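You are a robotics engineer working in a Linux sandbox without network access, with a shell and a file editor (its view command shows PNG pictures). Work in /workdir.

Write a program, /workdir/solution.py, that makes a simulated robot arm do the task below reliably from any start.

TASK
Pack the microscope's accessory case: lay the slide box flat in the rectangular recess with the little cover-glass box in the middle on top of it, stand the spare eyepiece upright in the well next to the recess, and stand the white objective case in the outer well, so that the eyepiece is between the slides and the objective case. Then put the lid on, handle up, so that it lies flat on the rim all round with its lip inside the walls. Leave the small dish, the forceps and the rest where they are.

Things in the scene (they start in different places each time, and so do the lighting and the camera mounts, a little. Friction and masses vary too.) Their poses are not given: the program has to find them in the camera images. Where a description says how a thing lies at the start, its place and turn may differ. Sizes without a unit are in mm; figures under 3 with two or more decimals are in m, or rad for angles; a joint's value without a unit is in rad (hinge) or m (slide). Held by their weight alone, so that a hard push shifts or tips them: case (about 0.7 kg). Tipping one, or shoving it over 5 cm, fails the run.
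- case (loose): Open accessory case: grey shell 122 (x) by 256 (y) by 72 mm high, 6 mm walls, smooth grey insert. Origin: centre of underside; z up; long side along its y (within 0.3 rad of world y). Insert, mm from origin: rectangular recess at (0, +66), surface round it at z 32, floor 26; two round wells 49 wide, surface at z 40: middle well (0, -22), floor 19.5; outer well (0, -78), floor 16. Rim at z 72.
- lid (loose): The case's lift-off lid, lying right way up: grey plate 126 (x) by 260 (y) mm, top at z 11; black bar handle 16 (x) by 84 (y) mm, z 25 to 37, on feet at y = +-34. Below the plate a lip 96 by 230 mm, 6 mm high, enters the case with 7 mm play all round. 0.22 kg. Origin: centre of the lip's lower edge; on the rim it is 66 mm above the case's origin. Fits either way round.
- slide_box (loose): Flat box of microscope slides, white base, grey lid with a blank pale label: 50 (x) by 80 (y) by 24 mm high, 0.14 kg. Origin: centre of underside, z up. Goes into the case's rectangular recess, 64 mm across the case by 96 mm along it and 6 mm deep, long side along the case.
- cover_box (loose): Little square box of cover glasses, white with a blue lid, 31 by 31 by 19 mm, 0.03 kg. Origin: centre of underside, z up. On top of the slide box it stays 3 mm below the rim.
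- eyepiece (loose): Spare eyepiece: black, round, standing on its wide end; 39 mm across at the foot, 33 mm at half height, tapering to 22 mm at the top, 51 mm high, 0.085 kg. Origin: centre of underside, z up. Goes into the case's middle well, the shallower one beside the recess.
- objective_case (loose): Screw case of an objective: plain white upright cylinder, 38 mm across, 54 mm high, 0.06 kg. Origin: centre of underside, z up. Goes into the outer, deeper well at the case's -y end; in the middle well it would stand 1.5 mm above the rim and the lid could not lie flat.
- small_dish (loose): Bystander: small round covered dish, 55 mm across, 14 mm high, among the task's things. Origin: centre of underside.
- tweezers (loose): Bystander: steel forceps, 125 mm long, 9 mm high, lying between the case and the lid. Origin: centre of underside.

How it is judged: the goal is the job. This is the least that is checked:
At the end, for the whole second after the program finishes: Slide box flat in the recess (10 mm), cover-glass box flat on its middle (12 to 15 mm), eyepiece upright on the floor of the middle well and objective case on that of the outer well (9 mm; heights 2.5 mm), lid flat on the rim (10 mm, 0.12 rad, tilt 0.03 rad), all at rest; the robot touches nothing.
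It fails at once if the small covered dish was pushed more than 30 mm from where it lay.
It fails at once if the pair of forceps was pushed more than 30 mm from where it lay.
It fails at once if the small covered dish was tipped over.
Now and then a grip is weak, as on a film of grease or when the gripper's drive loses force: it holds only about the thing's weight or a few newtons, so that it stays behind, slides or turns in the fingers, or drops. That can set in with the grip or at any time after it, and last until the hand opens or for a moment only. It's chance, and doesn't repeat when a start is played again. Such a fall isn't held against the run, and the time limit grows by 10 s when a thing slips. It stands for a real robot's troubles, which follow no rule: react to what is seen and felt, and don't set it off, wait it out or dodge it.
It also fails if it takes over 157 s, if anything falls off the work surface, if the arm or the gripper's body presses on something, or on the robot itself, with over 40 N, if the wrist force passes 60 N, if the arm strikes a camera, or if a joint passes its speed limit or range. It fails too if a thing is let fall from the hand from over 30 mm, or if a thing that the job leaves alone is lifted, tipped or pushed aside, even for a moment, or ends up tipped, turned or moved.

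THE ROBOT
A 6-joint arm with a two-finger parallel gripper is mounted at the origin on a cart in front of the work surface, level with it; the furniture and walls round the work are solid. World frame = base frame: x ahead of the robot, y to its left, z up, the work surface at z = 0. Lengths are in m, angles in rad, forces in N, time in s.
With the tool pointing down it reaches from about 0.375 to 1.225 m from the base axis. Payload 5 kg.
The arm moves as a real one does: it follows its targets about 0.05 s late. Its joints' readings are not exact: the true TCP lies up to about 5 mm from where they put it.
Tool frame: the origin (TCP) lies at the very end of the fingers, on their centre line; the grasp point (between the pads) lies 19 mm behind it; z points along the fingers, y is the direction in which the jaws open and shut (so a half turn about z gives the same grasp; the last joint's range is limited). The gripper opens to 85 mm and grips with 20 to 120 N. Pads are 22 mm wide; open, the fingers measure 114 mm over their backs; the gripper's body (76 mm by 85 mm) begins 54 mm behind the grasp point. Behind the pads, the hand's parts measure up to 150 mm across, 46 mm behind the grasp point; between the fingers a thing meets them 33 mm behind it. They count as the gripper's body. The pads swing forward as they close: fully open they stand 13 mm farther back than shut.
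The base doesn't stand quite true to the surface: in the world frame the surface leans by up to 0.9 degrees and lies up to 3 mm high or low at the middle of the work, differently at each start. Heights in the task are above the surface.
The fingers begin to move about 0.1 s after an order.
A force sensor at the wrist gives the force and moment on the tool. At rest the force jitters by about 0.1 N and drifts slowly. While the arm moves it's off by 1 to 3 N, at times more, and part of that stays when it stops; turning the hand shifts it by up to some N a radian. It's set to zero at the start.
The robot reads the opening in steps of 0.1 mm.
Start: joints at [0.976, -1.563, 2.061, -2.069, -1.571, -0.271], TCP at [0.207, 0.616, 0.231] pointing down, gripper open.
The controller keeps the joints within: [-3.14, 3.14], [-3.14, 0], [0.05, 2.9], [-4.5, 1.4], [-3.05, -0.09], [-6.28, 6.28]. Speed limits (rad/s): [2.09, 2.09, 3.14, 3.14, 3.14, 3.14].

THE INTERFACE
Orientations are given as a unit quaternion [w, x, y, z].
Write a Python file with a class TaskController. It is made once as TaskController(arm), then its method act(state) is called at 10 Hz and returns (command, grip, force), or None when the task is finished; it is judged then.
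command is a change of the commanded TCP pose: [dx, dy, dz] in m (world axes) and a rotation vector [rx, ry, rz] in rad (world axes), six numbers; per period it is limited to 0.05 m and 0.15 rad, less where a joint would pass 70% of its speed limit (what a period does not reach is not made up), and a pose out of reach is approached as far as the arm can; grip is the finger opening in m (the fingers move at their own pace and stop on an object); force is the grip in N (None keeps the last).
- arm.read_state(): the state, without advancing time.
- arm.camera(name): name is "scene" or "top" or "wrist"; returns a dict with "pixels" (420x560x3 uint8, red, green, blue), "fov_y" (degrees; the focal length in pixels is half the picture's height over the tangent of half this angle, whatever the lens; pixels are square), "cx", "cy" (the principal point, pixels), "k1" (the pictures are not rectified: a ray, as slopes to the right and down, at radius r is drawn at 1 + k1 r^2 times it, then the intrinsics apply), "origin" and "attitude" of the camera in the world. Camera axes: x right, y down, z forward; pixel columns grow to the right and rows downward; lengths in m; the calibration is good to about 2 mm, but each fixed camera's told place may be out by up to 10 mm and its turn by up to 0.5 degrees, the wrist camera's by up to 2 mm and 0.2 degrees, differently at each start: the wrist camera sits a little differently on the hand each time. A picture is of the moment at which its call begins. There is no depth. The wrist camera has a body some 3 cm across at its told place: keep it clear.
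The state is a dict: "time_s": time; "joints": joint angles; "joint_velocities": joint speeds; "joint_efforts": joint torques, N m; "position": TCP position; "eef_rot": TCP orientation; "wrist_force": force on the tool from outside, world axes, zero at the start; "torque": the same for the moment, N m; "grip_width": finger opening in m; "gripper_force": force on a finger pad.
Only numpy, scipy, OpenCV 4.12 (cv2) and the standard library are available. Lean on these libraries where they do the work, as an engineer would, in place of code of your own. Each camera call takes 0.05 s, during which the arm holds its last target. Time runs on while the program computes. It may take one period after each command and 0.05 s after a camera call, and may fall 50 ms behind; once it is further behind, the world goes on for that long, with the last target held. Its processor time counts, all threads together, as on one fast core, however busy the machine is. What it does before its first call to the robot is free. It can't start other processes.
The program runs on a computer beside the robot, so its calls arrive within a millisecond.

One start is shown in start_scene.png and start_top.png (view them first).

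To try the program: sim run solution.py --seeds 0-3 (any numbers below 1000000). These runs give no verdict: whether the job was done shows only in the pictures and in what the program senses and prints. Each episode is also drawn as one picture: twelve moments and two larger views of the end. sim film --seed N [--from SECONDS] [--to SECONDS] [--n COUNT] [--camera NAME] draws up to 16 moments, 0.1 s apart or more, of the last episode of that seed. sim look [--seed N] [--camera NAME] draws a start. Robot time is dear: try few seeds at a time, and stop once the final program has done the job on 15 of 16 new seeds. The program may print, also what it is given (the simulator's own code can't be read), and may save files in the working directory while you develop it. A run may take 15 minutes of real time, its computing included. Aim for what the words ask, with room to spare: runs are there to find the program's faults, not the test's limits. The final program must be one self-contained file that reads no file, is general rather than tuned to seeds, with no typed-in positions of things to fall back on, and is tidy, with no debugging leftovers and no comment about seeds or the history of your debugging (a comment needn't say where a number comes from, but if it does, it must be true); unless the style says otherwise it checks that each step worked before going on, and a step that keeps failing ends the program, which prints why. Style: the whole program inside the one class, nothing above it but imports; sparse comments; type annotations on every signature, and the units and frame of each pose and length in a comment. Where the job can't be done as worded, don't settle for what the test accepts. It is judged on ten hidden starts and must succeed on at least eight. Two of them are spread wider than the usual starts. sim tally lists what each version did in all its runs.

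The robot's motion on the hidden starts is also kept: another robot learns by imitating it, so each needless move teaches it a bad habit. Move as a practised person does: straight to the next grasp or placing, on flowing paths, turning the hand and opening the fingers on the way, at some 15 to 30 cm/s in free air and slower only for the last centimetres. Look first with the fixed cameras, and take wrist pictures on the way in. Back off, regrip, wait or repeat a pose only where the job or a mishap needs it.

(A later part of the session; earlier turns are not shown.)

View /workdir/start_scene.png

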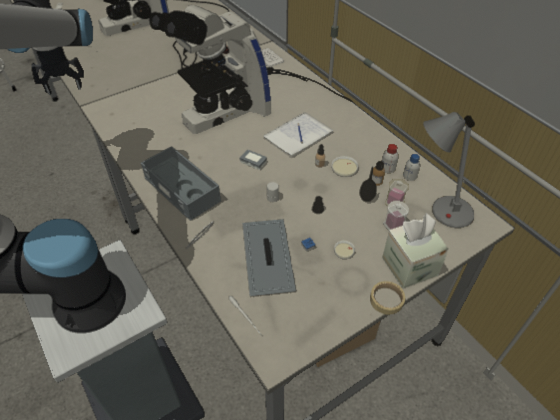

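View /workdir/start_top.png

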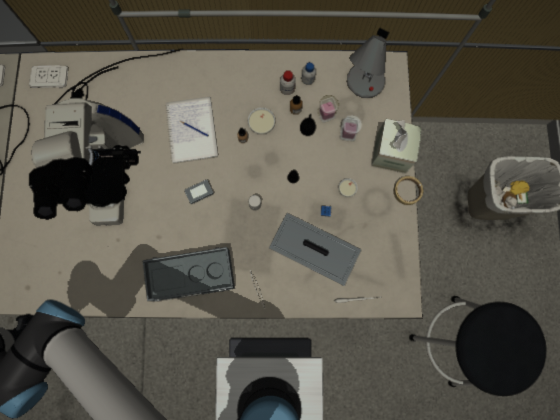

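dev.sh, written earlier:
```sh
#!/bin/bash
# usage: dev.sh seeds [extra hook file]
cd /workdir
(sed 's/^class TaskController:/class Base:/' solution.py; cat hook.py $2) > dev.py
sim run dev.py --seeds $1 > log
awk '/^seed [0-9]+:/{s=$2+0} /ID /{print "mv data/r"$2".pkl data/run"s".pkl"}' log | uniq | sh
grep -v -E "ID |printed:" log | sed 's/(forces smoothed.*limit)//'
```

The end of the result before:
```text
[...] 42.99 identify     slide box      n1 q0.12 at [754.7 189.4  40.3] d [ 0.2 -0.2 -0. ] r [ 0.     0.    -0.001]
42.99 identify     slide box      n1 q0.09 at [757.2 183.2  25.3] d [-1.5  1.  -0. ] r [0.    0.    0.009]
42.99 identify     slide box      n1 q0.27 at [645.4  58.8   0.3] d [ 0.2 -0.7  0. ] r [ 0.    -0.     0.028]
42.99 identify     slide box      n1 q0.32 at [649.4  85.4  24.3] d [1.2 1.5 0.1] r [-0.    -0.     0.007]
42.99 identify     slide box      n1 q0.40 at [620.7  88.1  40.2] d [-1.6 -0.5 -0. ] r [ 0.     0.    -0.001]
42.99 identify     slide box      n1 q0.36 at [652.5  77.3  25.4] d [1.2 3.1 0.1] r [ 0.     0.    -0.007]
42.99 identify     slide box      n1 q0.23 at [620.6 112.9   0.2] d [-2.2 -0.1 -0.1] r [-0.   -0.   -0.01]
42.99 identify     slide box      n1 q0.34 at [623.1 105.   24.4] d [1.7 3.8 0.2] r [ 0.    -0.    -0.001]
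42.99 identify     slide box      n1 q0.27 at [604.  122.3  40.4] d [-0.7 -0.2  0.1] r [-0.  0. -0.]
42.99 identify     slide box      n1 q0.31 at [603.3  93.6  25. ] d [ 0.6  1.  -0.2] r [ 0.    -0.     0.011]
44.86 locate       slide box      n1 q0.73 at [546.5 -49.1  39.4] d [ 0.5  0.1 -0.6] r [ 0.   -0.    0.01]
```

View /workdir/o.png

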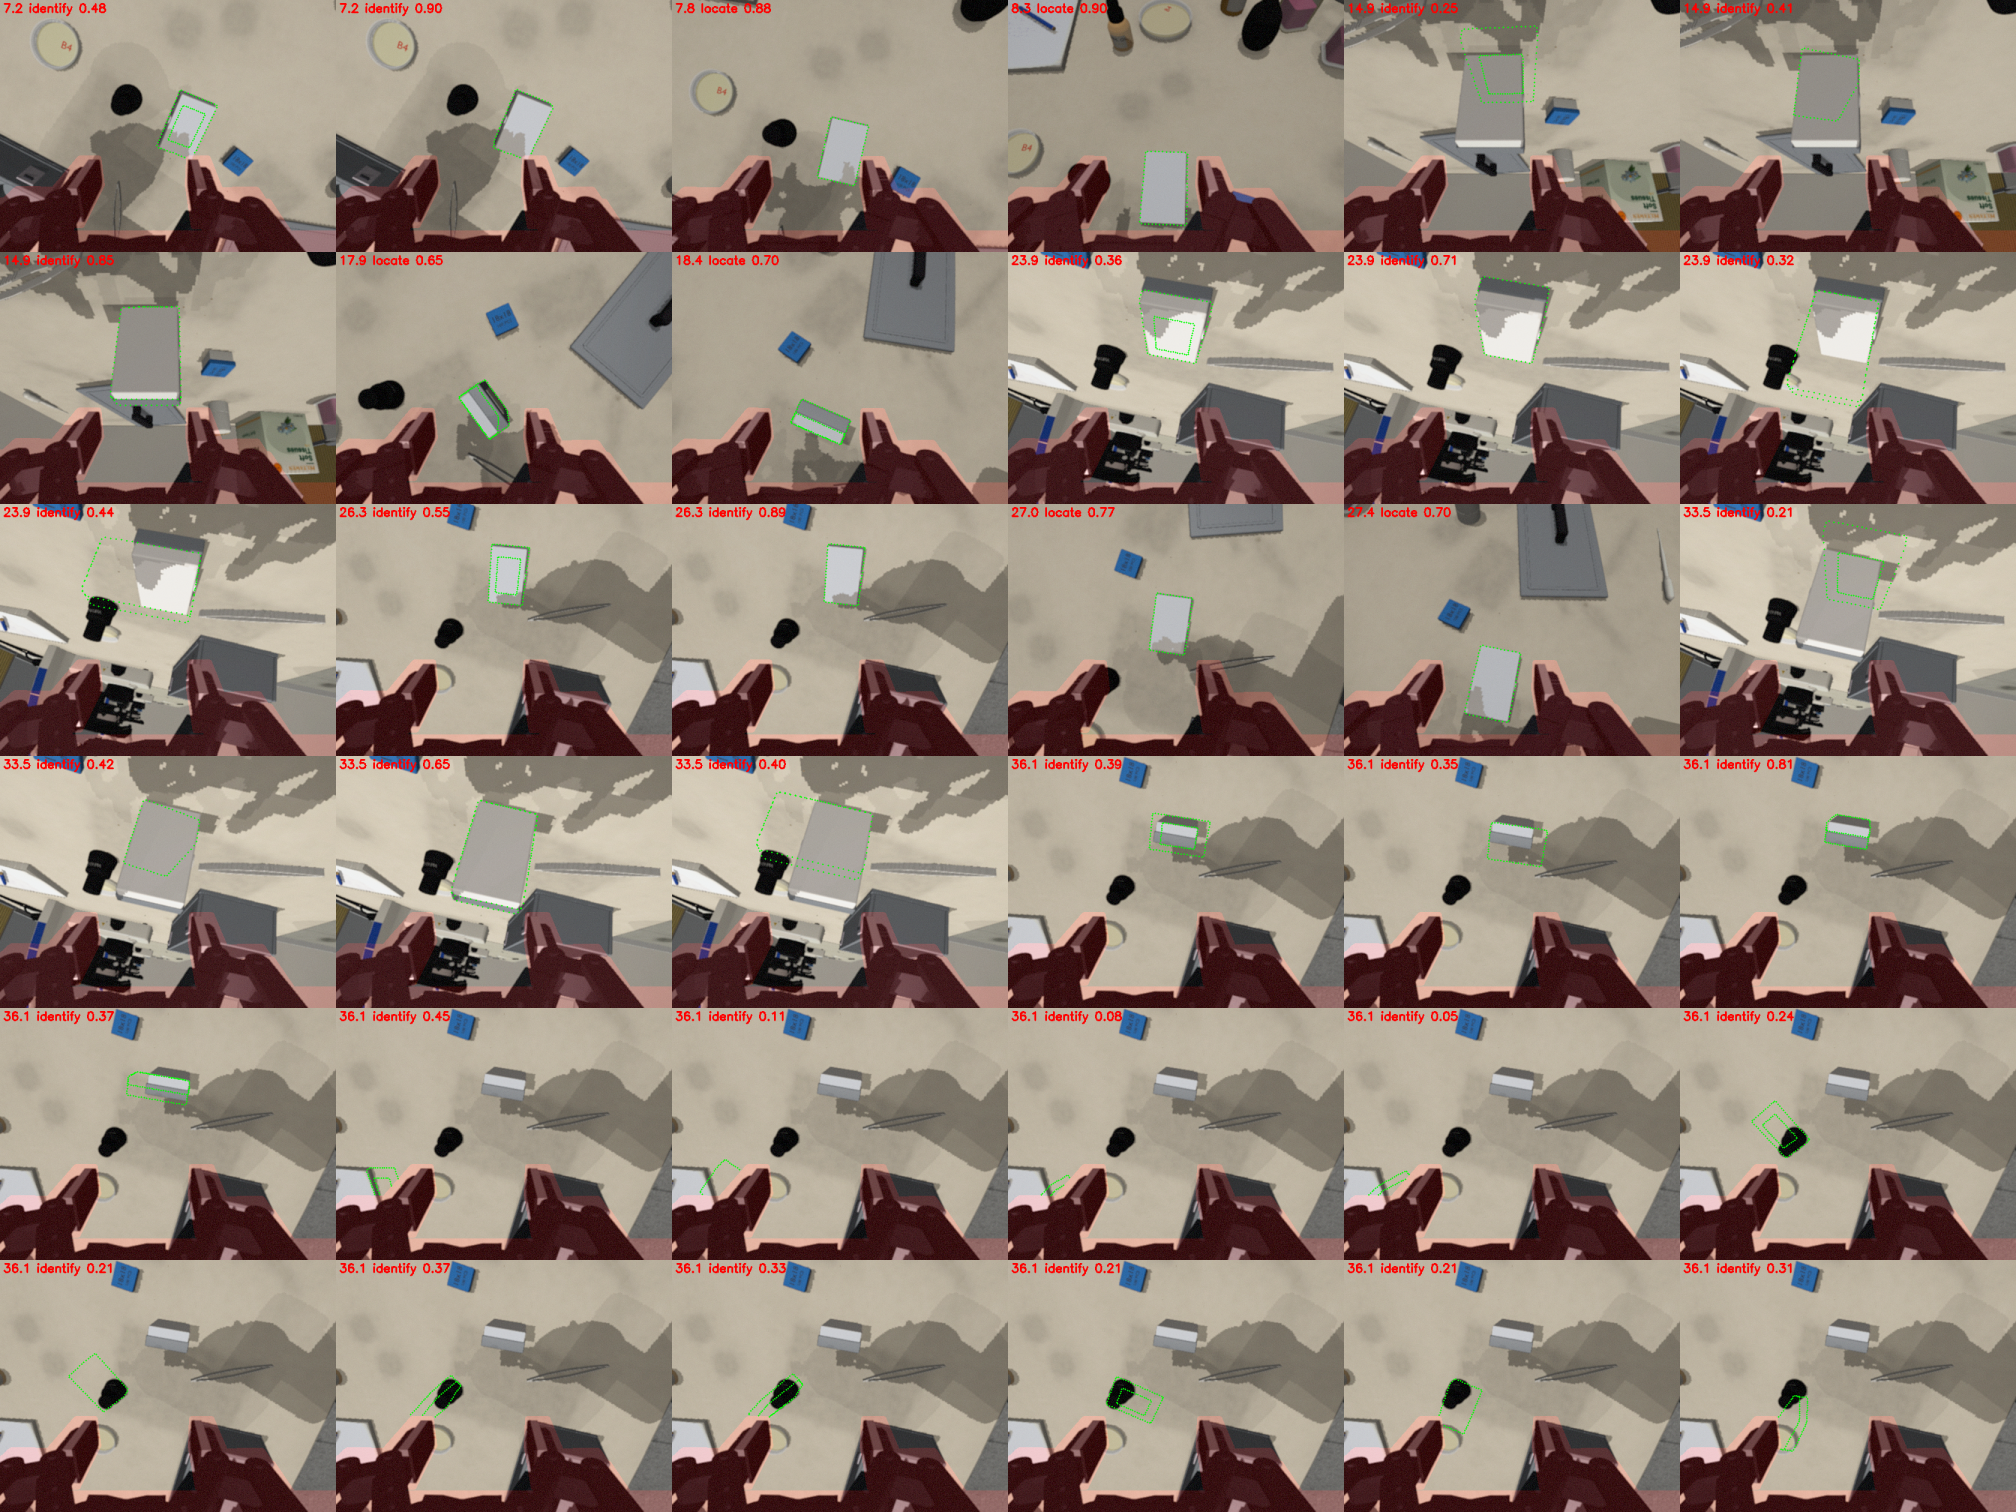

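```bash
cd /workdir; python3 - <<'E'
from ed import *
rep("""                yield from self.turn_over(name)
""","""                yield from self.turn_over(name)
                lost = False
""")
fn('step','''
    def step(self, stance: np.ndarray) -> np.ndarray:
        """The command that moves the arm's target to a stance."""
        before, self.stance, self.target = self.target, np.array(stance), self.hand_pose(stance)
        turn = Rotation.from_matrix(self.target[:3, :3] @ before[:3, :3].T)
        return np.r_[self.target[:3, 3] - before[:3, 3], turn.as_rotvec()]
''')
rep("""        hand = self.tool_pose(self.state)
        self.stance = np.r_[hand[:3, 3], self.heading(hand), 0]
""","""        self.target = self.tool_pose(self.state)
        self.stance = np.r_[self.target[:3, 3], self.heading(self.target), 0]
""")
rep("self.stance = np.zeros(5)  # as last commanded","self.stance, self.target = np.zeros(5), np.eye(4)  # the hand as last commanded")
rep("""        self.held = np.linalg.inv(self.hand_pose(self.stance)) @ self.poses[name]
""","")
rep("""(width - 0.004, width + 0.004)))
""","""(width - 0.004, width + 0.004)))
        hand = self.tool_pose(self.state)
        self.held = np.linalg.inv(hand) @ self.poses[name]
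        self.held[1, 3] -= self.apply(self.held, self.bulk[name].mean(0))[1]  # the jaws centre it
        if not np.allclose(hand[:3, :3], self.target[:3, :3], atol=0.02):  # the controller cut a command short
            self.target = hand
""")
rep("turn = np.linalg.norm(moves[:, 3:], axis=1) / length + 1e-6","turn = np.linalg.norm(moves[:, 3:], axis=1) * (1 + abs(path[1:, 4])) / length + 1e-6")
rep("0.28, 0.7, 1.5","0.28, 0.7, 1.45")
rep("""(0, -0.12, 0.12) if name == "cover box" else (0,))""","""(0, -0.12, 0.12) if name == "cover box" or strayed else (0,))""")
rep("span = 2 * np.pi if 0 < max(rest) < 2 else np.pi / 2 if name == \"cover box\" else np.pi","span = 2 * np.pi if 0 < max(rest) < 2 else np.pi")
rep("""                if name == "cover box" and not self.blue_agrees(pose, view):
                    quality /= 2
""","""                if 0 < max(rest) < 2 and name != "eyepiece" and self.reversed(name, pose, view):
                    middle = self.apply(pose, centre)
                    pose = self.frame(middle, (0, 0, np.pi)) @ self.frame(-middle) @ pose
                if name == "cover box" and (self.tints(name, pose, view, [0.0165])[0] > 0.3) != (max(rest) < 2):
                    quality /= 2
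""")
rep("""                if best > 0.72:
                    return True
""","""                if best > 0.75:
                    return True
            if best > max(least, 0.62):
                break
""")
fn('blue_agrees','''
    def reversed(self, name: str, pose: np.ndarray, view: SimpleNamespace) -> bool:
        """Whether a thing on its side has its top at the other end: the boxes' lids are the bluer part."""
        low, high = self.tints(name, pose, view, np.array([0.15, 0.87]) * self.bulk[name][-1, 2])
        return bool(low > high)

    def tints(self, name: str, pose: np.ndarray, view: SimpleNamespace, heights: Sequence[float]) -> np.ndarray:
        """Blueness of the upper face over points at the given heights on the thing's own axis."""
        points = self.apply(pose, np.outer(heights, (0, 0, 1)))
        points[:, 2] = self.corners(name, pose)[:, 2].max()
        col, row = self.pixel(view, points)
        red, _, blue = cv2.blur(view.pixels, (5, 5))[row, col].T + 8.0
        return np.log(blue / red)
''')
save()
E
sed 's/PLAN_/{"cover box":.45,"eyepiece":.5,"objective case":.55}/' drop.py > d2.py
./dev.sh 6 d1.py; ./dev.sh 10,12,19 d2.py
```

```text
seed 6: ran (128.91 s, 6.06 s of it while the program computed)
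  peaks : {'wrist_N': 16.45, 'joint_speed': 0.56}
    6.6 s, slide box: forced drop
    11.7 s, slide box: it slipped out of the fingers
    22.2 s, slide box: it is not where it was expected
    27.0 s, slide box: it is not where it was expected
    58.7 s, cover box: forced drop
    71.1 s, eyepiece: forced drop
    94.4 s, objective case: forced drop
    116.7 s, lid: it slipped out of the fingers
    120.5 s, lid: forced drop
    The case is packed and closed.
seed 6 drawn, picture: /workdir/pics/film_62_6.png
1 run
seed 10: stopped at 31.42 s: the arm or the gripper's body pressed on something with over 40 N (arm wrist2 on microscope_right_c58) (31.42 s, 1.07 s of it while the program computed)
  peaks : {'wrist_N': 14.5, 'joint_speed': 0.53}
    14.6 s, cover box: forced drop
    27.9 s, eyepiece: forced drop
seed 12: ran (64.57 s, 2.57 s of it while the program computed)
  peaks : {'wrist_N': 11.84, 'joint_speed': 0.6}
    13.8 s, cover box: forced drop
    42.6 s, eyepiece: forced drop
    54.0 s, objective case: forced drop
    Stopped: the objective case cannot be found
seed 19: stopped at 67.07 s: the force at the wrist passed 60 N (67.07 s, 3.84 s of it while the program computed)
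  peaks : {'wrist_N': 61.97, 'joint_speed': 0.46}
    12.5 s, cover box: forced drop
    16.9 s, cover box: the fingers met something on the way down
    22.4 s, cover box: the fingers met something on the way down
    53.4 s, eyepiece: forced drop
    57.6 s, eyepiece: the fingers shut to 53 mm
    62.5 s, eyepiece: the fingers shut to 48 mm
seed 10 drawn, picture: /workdir/pics/film_65_10.png
seed 12 drawn, picture: /workdir/pics/film_65_12.png
seed 19 drawn, picture: /workdir/pics/film_65_19.png
3 run
```

```bash
cd /workdir; python3 rep.py 10 27 32 v | cut -c1-150 | awk 'NR%2==0 || !/cmd/' ; cp o.png o1.png; python3 rep.py 12 53.9 66; cp o.png o2.png; python3 rep.py 19 12.4 28;  cp o.png o3.png; python3 rep.py 19 53 68
```

View /workdir/pics/film_65_10.png

View /workdir/o2.png

View /workdir/o3.png

View /workdir/o.png

```text
54.58 identify     objective case n1 q0.28 at [ 539.3 -267.5   36.2] d [-0.4 -0.   2.1] r [-0.005  0.017 -0.   ]
54.58 identify     objective case n1 q0.39 at [ 523.  -271.7   54.3] d [-0.1 -0.8  1.1] r [ 0.     0.013 -0.042]
55.56 identify     objective case n1 q0.58 at [521.  -41.4  -1. ] d [-3.5 -0.3 -0. ] r [0. 0. 0.]
55.56 identify     objective case n1 q0.94 at [515.3 -57.1  18.1] d [ 0.7 -1.3 -0.1] r [ 0.    -0.     0.041]
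55.56 identify     objective case n1 q0.46 at [529.2 -58.2  -1.2] d [-3.2  0.1 -0.3] r [ 0. -0. -0.]
55.56 identify     objective case n1 q0.49 at [547.3 -78.7  18.2] d [-0.5 -0.1 -0.1] r [ 0.    -0.     0.027]
55.56 identify     objective case n1 q0.38 at [ 446.4 -245.    33.1] d [-0.5  0.2 -1.1] r [ 0.041 -0.012  0.   ]
55.56 identify     objective case n1 q0.50 at [ 423.8 -247.7   52.4] d [ 0.9  0.8 -0.8] r [-0.006 -0.005 -0.007]
59.62 identify     objective case n1 q0.23 at [ 764.  -382.1   -0. ] d [3.4 0.2 0.1] r [-0. -0. -0.]
59.62 identify     objective case n1 q0.24 at [ 757.8 -402.4   19.1] d [1.3 0.4 0.1] r [-0.     0.     0.045]
59.62 identify     objective case n1 q0.35 at [ 763.6 -368.3   -0.5] d [ 0.4  1.  -0.1] r [0. 0. 0.]
59.62 identify     objective case n1 q0.57 at [ 807.1 -359.    18.7] d [ 0.8  0.3 -0. ] r [-0.    -0.001 -0.083]
59.62 identify     objective case n1 q0.58 at [ 755.5 -128.4   -0.9] d [-4.9  4.3  0.3] r [-0.  0. -0.]
59.62 identify     objective case n1 q0.02 at [ 803.3 -182.6   17.9] d [-0.1 -1.  -0.1] r [-0.    -0.     0.005]
59.62 identify     objective case n1 q0.32 at [ 543.3 -201.4   -0.2] d [-1.8  0.6  0.1] r [ 0. -0. -0.]
59.62 identify     objective case n1 q0.41 at [ 588.3 -209.1   19. ] d [-2.2  2.7  0.1] r [ 0.    -0.     0.006]
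61.89 identify     objective case n1 q0.25 at [ 502.8 -250.    37.5] d [-1.5 -2.3  3.4] r [ 0.002 -0.023 -0.   ]
61.89 identify     objective case n1 q0.57 at [ 511.7 -274.4   49.8] d [ 2.1 -0.6 -3.4] r [-0.012 -0.09  -0.012]
61.89 identify     objective case n1 q0.45 at [473.6 -49.3  -0.5] d [0.1 3.9 0.2] r [-0. -0.  0.]
61.89 identify     objective case n1 q0.22 at [481.3 -89.9  18.5] d [ 3.1 -1.6  0.1] r [ 0.     0.    -0.048]
62.76 identify     objective case n1 q0.32 at [ 313.5 -224.6    0.2] d [ 0.4 -0.4 -0.2] r [-0.     0.001 -0.   ]
62.76 identify     objective case n1 q0.34 at [ 276.3 -245.5   19.7] d [-3.1  8.5  0.2] r [ 0.   -0.   -0.09]
62.76 identify     objective case n1 q0.32 at [ 503.7 -147.3   26.2] d [-0.4  3.  -7.3] r [-0.049  0.019  0.   ]
62.76 identify     objective case n1 q0.39 at [ 526.4 -148.5   53.3] d [-0.6 -0.4  0.7] r [-0.02   0.032  0.021]
62.76 identify     objective case n1 q0.42 at [ 482.3 -298.9   41.8] d [-0.  -0.8  7.7] r [-0.004 -0.002 -0.   ]
62.76 identify     objective case n1 q0.55 at [ 509.8 -275.6   59.7] d [-2.4 -4.4  6.5] r [ 0.006  0.026 -0.075]
13.07 identify     cover box      n1 q0.38 at [564.8 -70.4  -3.1] d [ 3.2 -0.7 -1.7] r [-0.01   0.003  0.009]
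13.07 identify     cover box      n1 q0.33 at [535.3 -61.5  17.9] d [ 0.3 -0.3  0.3] r [-0.013  0.01   0.017]
13.07 identify     cover box      n1 q0.36 at [531.7 -63.5  12.7] d [-0.7  1.  -1.4] r [ 0.015 -0.041 -0.047]
14.31 identify     cover box      n1 q0.96 at [565.1 -41.1  -1.3] d [ 1.1  0.2 -0. ] r [ 0.    -0.    -0.044]
14.31 identify     cover box      n1 q0.73 at [566.2 -39.8  16.9] d [ 0.4 -0.2 -0.8] r [ 0.    -0.    -0.028]
14.31 identify     cover box      n1 q0.53 at [571.7 -34.6  14.1] d [-0.2 -0.2 -0.1] r [0.    0.    0.023]
15.38 locate       cover box      n1 q0.79 at [567.  -39.2  16.7] d [ 0.8  0.6 -0.2] r [ 0.    -0.    -0.006]
15.82 locate       cover box      n2 q0.69 at [566.5 -37.9  10.7] d [-0.5  1.2 -6. ] r [ 0.    -0.    -0.016]
17.68 identify     cover box      n1 q0.72 at [565.8 -36.   -2. ] d [ 0.8  0.4 -0.8] r [ 0.    -0.    -0.045]
17.68 identify     cover box      n1 q0.13 at [566.  -37.1  15.5] d [-0.5  0.8 -2.2] r [-0.    -0.001 -0.043]
17.68 identify     cover box      n1 q0.41 at [570.7 -42.3  13.8] d [-0.7 -0.5 -0.4] r [ 0.    -0.    -0.077]
19.78 identify     cover box      n1 q0.97 at [565.5 -40.2  -1.7] d [-0.5  0.6 -0.4] r [ 0.     0.    -0.047]
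19.78 identify     cover box      n1 q0.76 at [566.1 -39.8  16.8] d [ 0.2 -0.9 -0.9] r [ 0.    -0.    -0.045]
19.78 identify     cover box      n1 q0.52 at [570.3 -38.1  14. ] d [-0.8  0.5 -0.2] r [0.    0.    0.017]
20.88 locate       cover box      n1 q0.90 at [566.  -38.2  15.2] d [-0.  -0.2 -1.6] r [-0.     0.    -0.008]
21.32 locate       cover box      n2 q0.63 at [566.3 -38.1  11. ] d [ 0.3  0.1 -4.3] r [ 0.    -0.    -0.001]
23.18 identify     cover box      n1 q0.76 at [565.8 -36.1  -2.1] d [ 0.9  0.5 -0.8] r [ 0.    -0.    -0.049]
23.18 identify     cover box      n1 q0.09 at [566.  -37.2  15.5] d [-0.3 -0.5 -2.2] r [-0.    -0.001 -0.045]
23.18 identify     cover box      n1 q0.37 at [570.1 -42.2  13.7] d [-1.1 -0.2 -0.5] r [ 0.    -0.    -0.104]
25.28 identify     cover box      n1 q0.97 at [565.4 -40.3  -1.7] d [ 0.9  0.5 -0.4] r [ 0.    0.   -0.05]
25.28 identify     cover box      n1 q0.71 at [566.1 -39.8  16.8] d [-0.4 -0.9 -0.9] r [ 0.    -0.    -0.045]
25.28 identify     cover box      n1 q0.50 at [570.2 -38.2  13.9] d [ 0.5  0.3 -0.3] r [0.    0.    0.024]
25.28 identify     cover box      n1 q0.66 at [595.6 202.5  -0.5] d [-0.7 -1.  -0.1] r [-0.     0.    -0.033]
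25.28 identify     cover box      n1 q0.62 at [593.9 207.6  18.5] d [-0.2 -0.9 -0.1] r [-0.    -0.    -0.015]
25.28 identify     cover box      n1 q0.62 at [592.2 210.9  15.1] d [-0.1  0.8  0.1] r [0.    0.    0.035]
26.48 locate       cover box      n1 q0.89 at [566.  -38.1  15.2] d [-0.  -0.2 -1.7] r [-0.     0.    -0.009]
26.93 locate       cover box      n2 q0.69 at [566.3 -38.1  10.9] d [ 0.3  0.  -4.3] r [ 0.    -0.     0.001]
53.91 identify     eyepiece       n1 q0.50 at [ 558.5 -158.7   29. ] d [-0.1  0.8 -3.4] r [-0.033 -0.007 -0.001]
53.91 identify     eyepiece       n1 q0.36 at [ 542.5 -155.3   47. ] d [ 0.4  1.3 -5. ] r [-0.046 -0.043  0.033]
54.98 identify     eyepiece       n1 q0.64 at [617.5  83.5  -0.7] d [-1.8 -0.1 -0. ] r [0. 0. 0.]
54.98 identify     eyepiece       n1 q0.88 at [637.1 110.1  18.8] d [-0.1 -1.6 -0.1] r [ 0.     0.    -0.029]
54.98 identify     eyepiece       n1 q0.39 at [439.8 -44.1  -1.5] d [-0.3  0.4 -0.1] r [ 0. -0.  0.]
54.98 identify     eyepiece       n1 q0.46 at [453.2 -53.4  18.2] d [-1.3  1.1  0.1] r [ 0.     0.    -0.014]
54.98 identify     eyepiece       n1 q0.49 at [ 520.5 -249.5   32.2] d [-0.2 -0.4  0.3] r [-0.005 -0.012  0.   ]
54.98 identify     eyepiece       n1 q0.61 at [ 499.6 -258.    48.9] d [-0.7 -1.1 -2.6] r [-0.006  0.019  0.022]
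56.25 locate       eyepiece       n1 q0.63 at [ 500.5 -259.5   48.5] d [-0.5 -0.1 -0.4] r [ 0.    -0.     0.014]
56.60 locate       eyepiece       n2 q0.64 at [ 501.  -260.    44.2] d [ 0.5 -0.5 -4.3] r [-0.     0.     0.003]
58.45 identify     eyepiece       n1 q0.49 at [ 513.5 -251.    28.1] d [ 1.1 -0.4 -3.9] r [-0.035  0.058 -0.   ]
58.45 identify     eyepiece       n1 q0.62 at [ 505.7 -261.9   40.4] d [  4.8   0.3 -11.1] r [ 0.032 -0.053  0.041]
60.14 identify     eyepiece       n1 q0.62 at [519.    8.4  -1.2] d [-5.9  0.2 -0. ] r [-0. -0.  0.]
60.14 identify     eyepiece       n1 q0.79 at [548.2  28.8  18.4] d [-1.1  2.1  0. ] r [ 0.    -0.     0.059]
60.14 identify     eyepiece       n1 q0.50 at [ 515.4 -255.7   30.2] d [-1.6  0.  -1.8] r [0.012 0.063 0.002]
60.14 identify     eyepiece       n1 q0.81 at [ 503.1 -265.7   47.1] d [-0.1  1.1 -4.4] r [ 0.055 -0.074 -0.01 ]
60.84 locate       eyepiece       n1 q0.61 at [ 502.8 -265.    45.2] d [-0.2  0.7 -1.9] r [ 0.    -0.    -0.051]
61.29 locate       eyepiece       n2 q0.67 at [ 503.8 -264.6   42.4] d [ 1.   0.5 -2.8] r [ 0.    -0.     0.012]
63.34 identify     eyepiece       n1 q0.49 at [ 516.6 -264.    33.7] d [-0.6  0.2  1.8] r [ 0.019  0.028 -0.001]
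63.34 identify     eyepiece       n1 q0.58 at [ 506.4 -269.5   49.2] d [-0.   0.5 -2.3] r [ 0.015 -0.031 -0.052]
65.03 identify     eyepiece       n1 q0.63 at [524.2   2.2  -1.2] d [-2.6  0.6  0. ] r [ 0. -0.  0.]
65.03 identify     eyepiece       n1 q0.84 at [549.1  24.4  18.4] d [-1.6 -0.6 -0. ] r [-0.     0.    -0.011]
65.03 identify     eyepiece       n1 q0.52 at [ 521.1 -261.2   29.8] d [ 0.3 -0.4 -2.1] r [-0.011 -0.025 -0.   ]
65.03 identify     eyepiece       n1 q0.81 at [ 507.8 -269.6   44.8] d [-0.9  0.5 -6.7] r [ 0.016 -0.028 -0.031]
65.74 locate       eyepiece       n1 q0.69 at [ 508.1 -269.6   43.9] d [ 0.3  0.1 -1. ] r [-0.     0.    -0.018]
```

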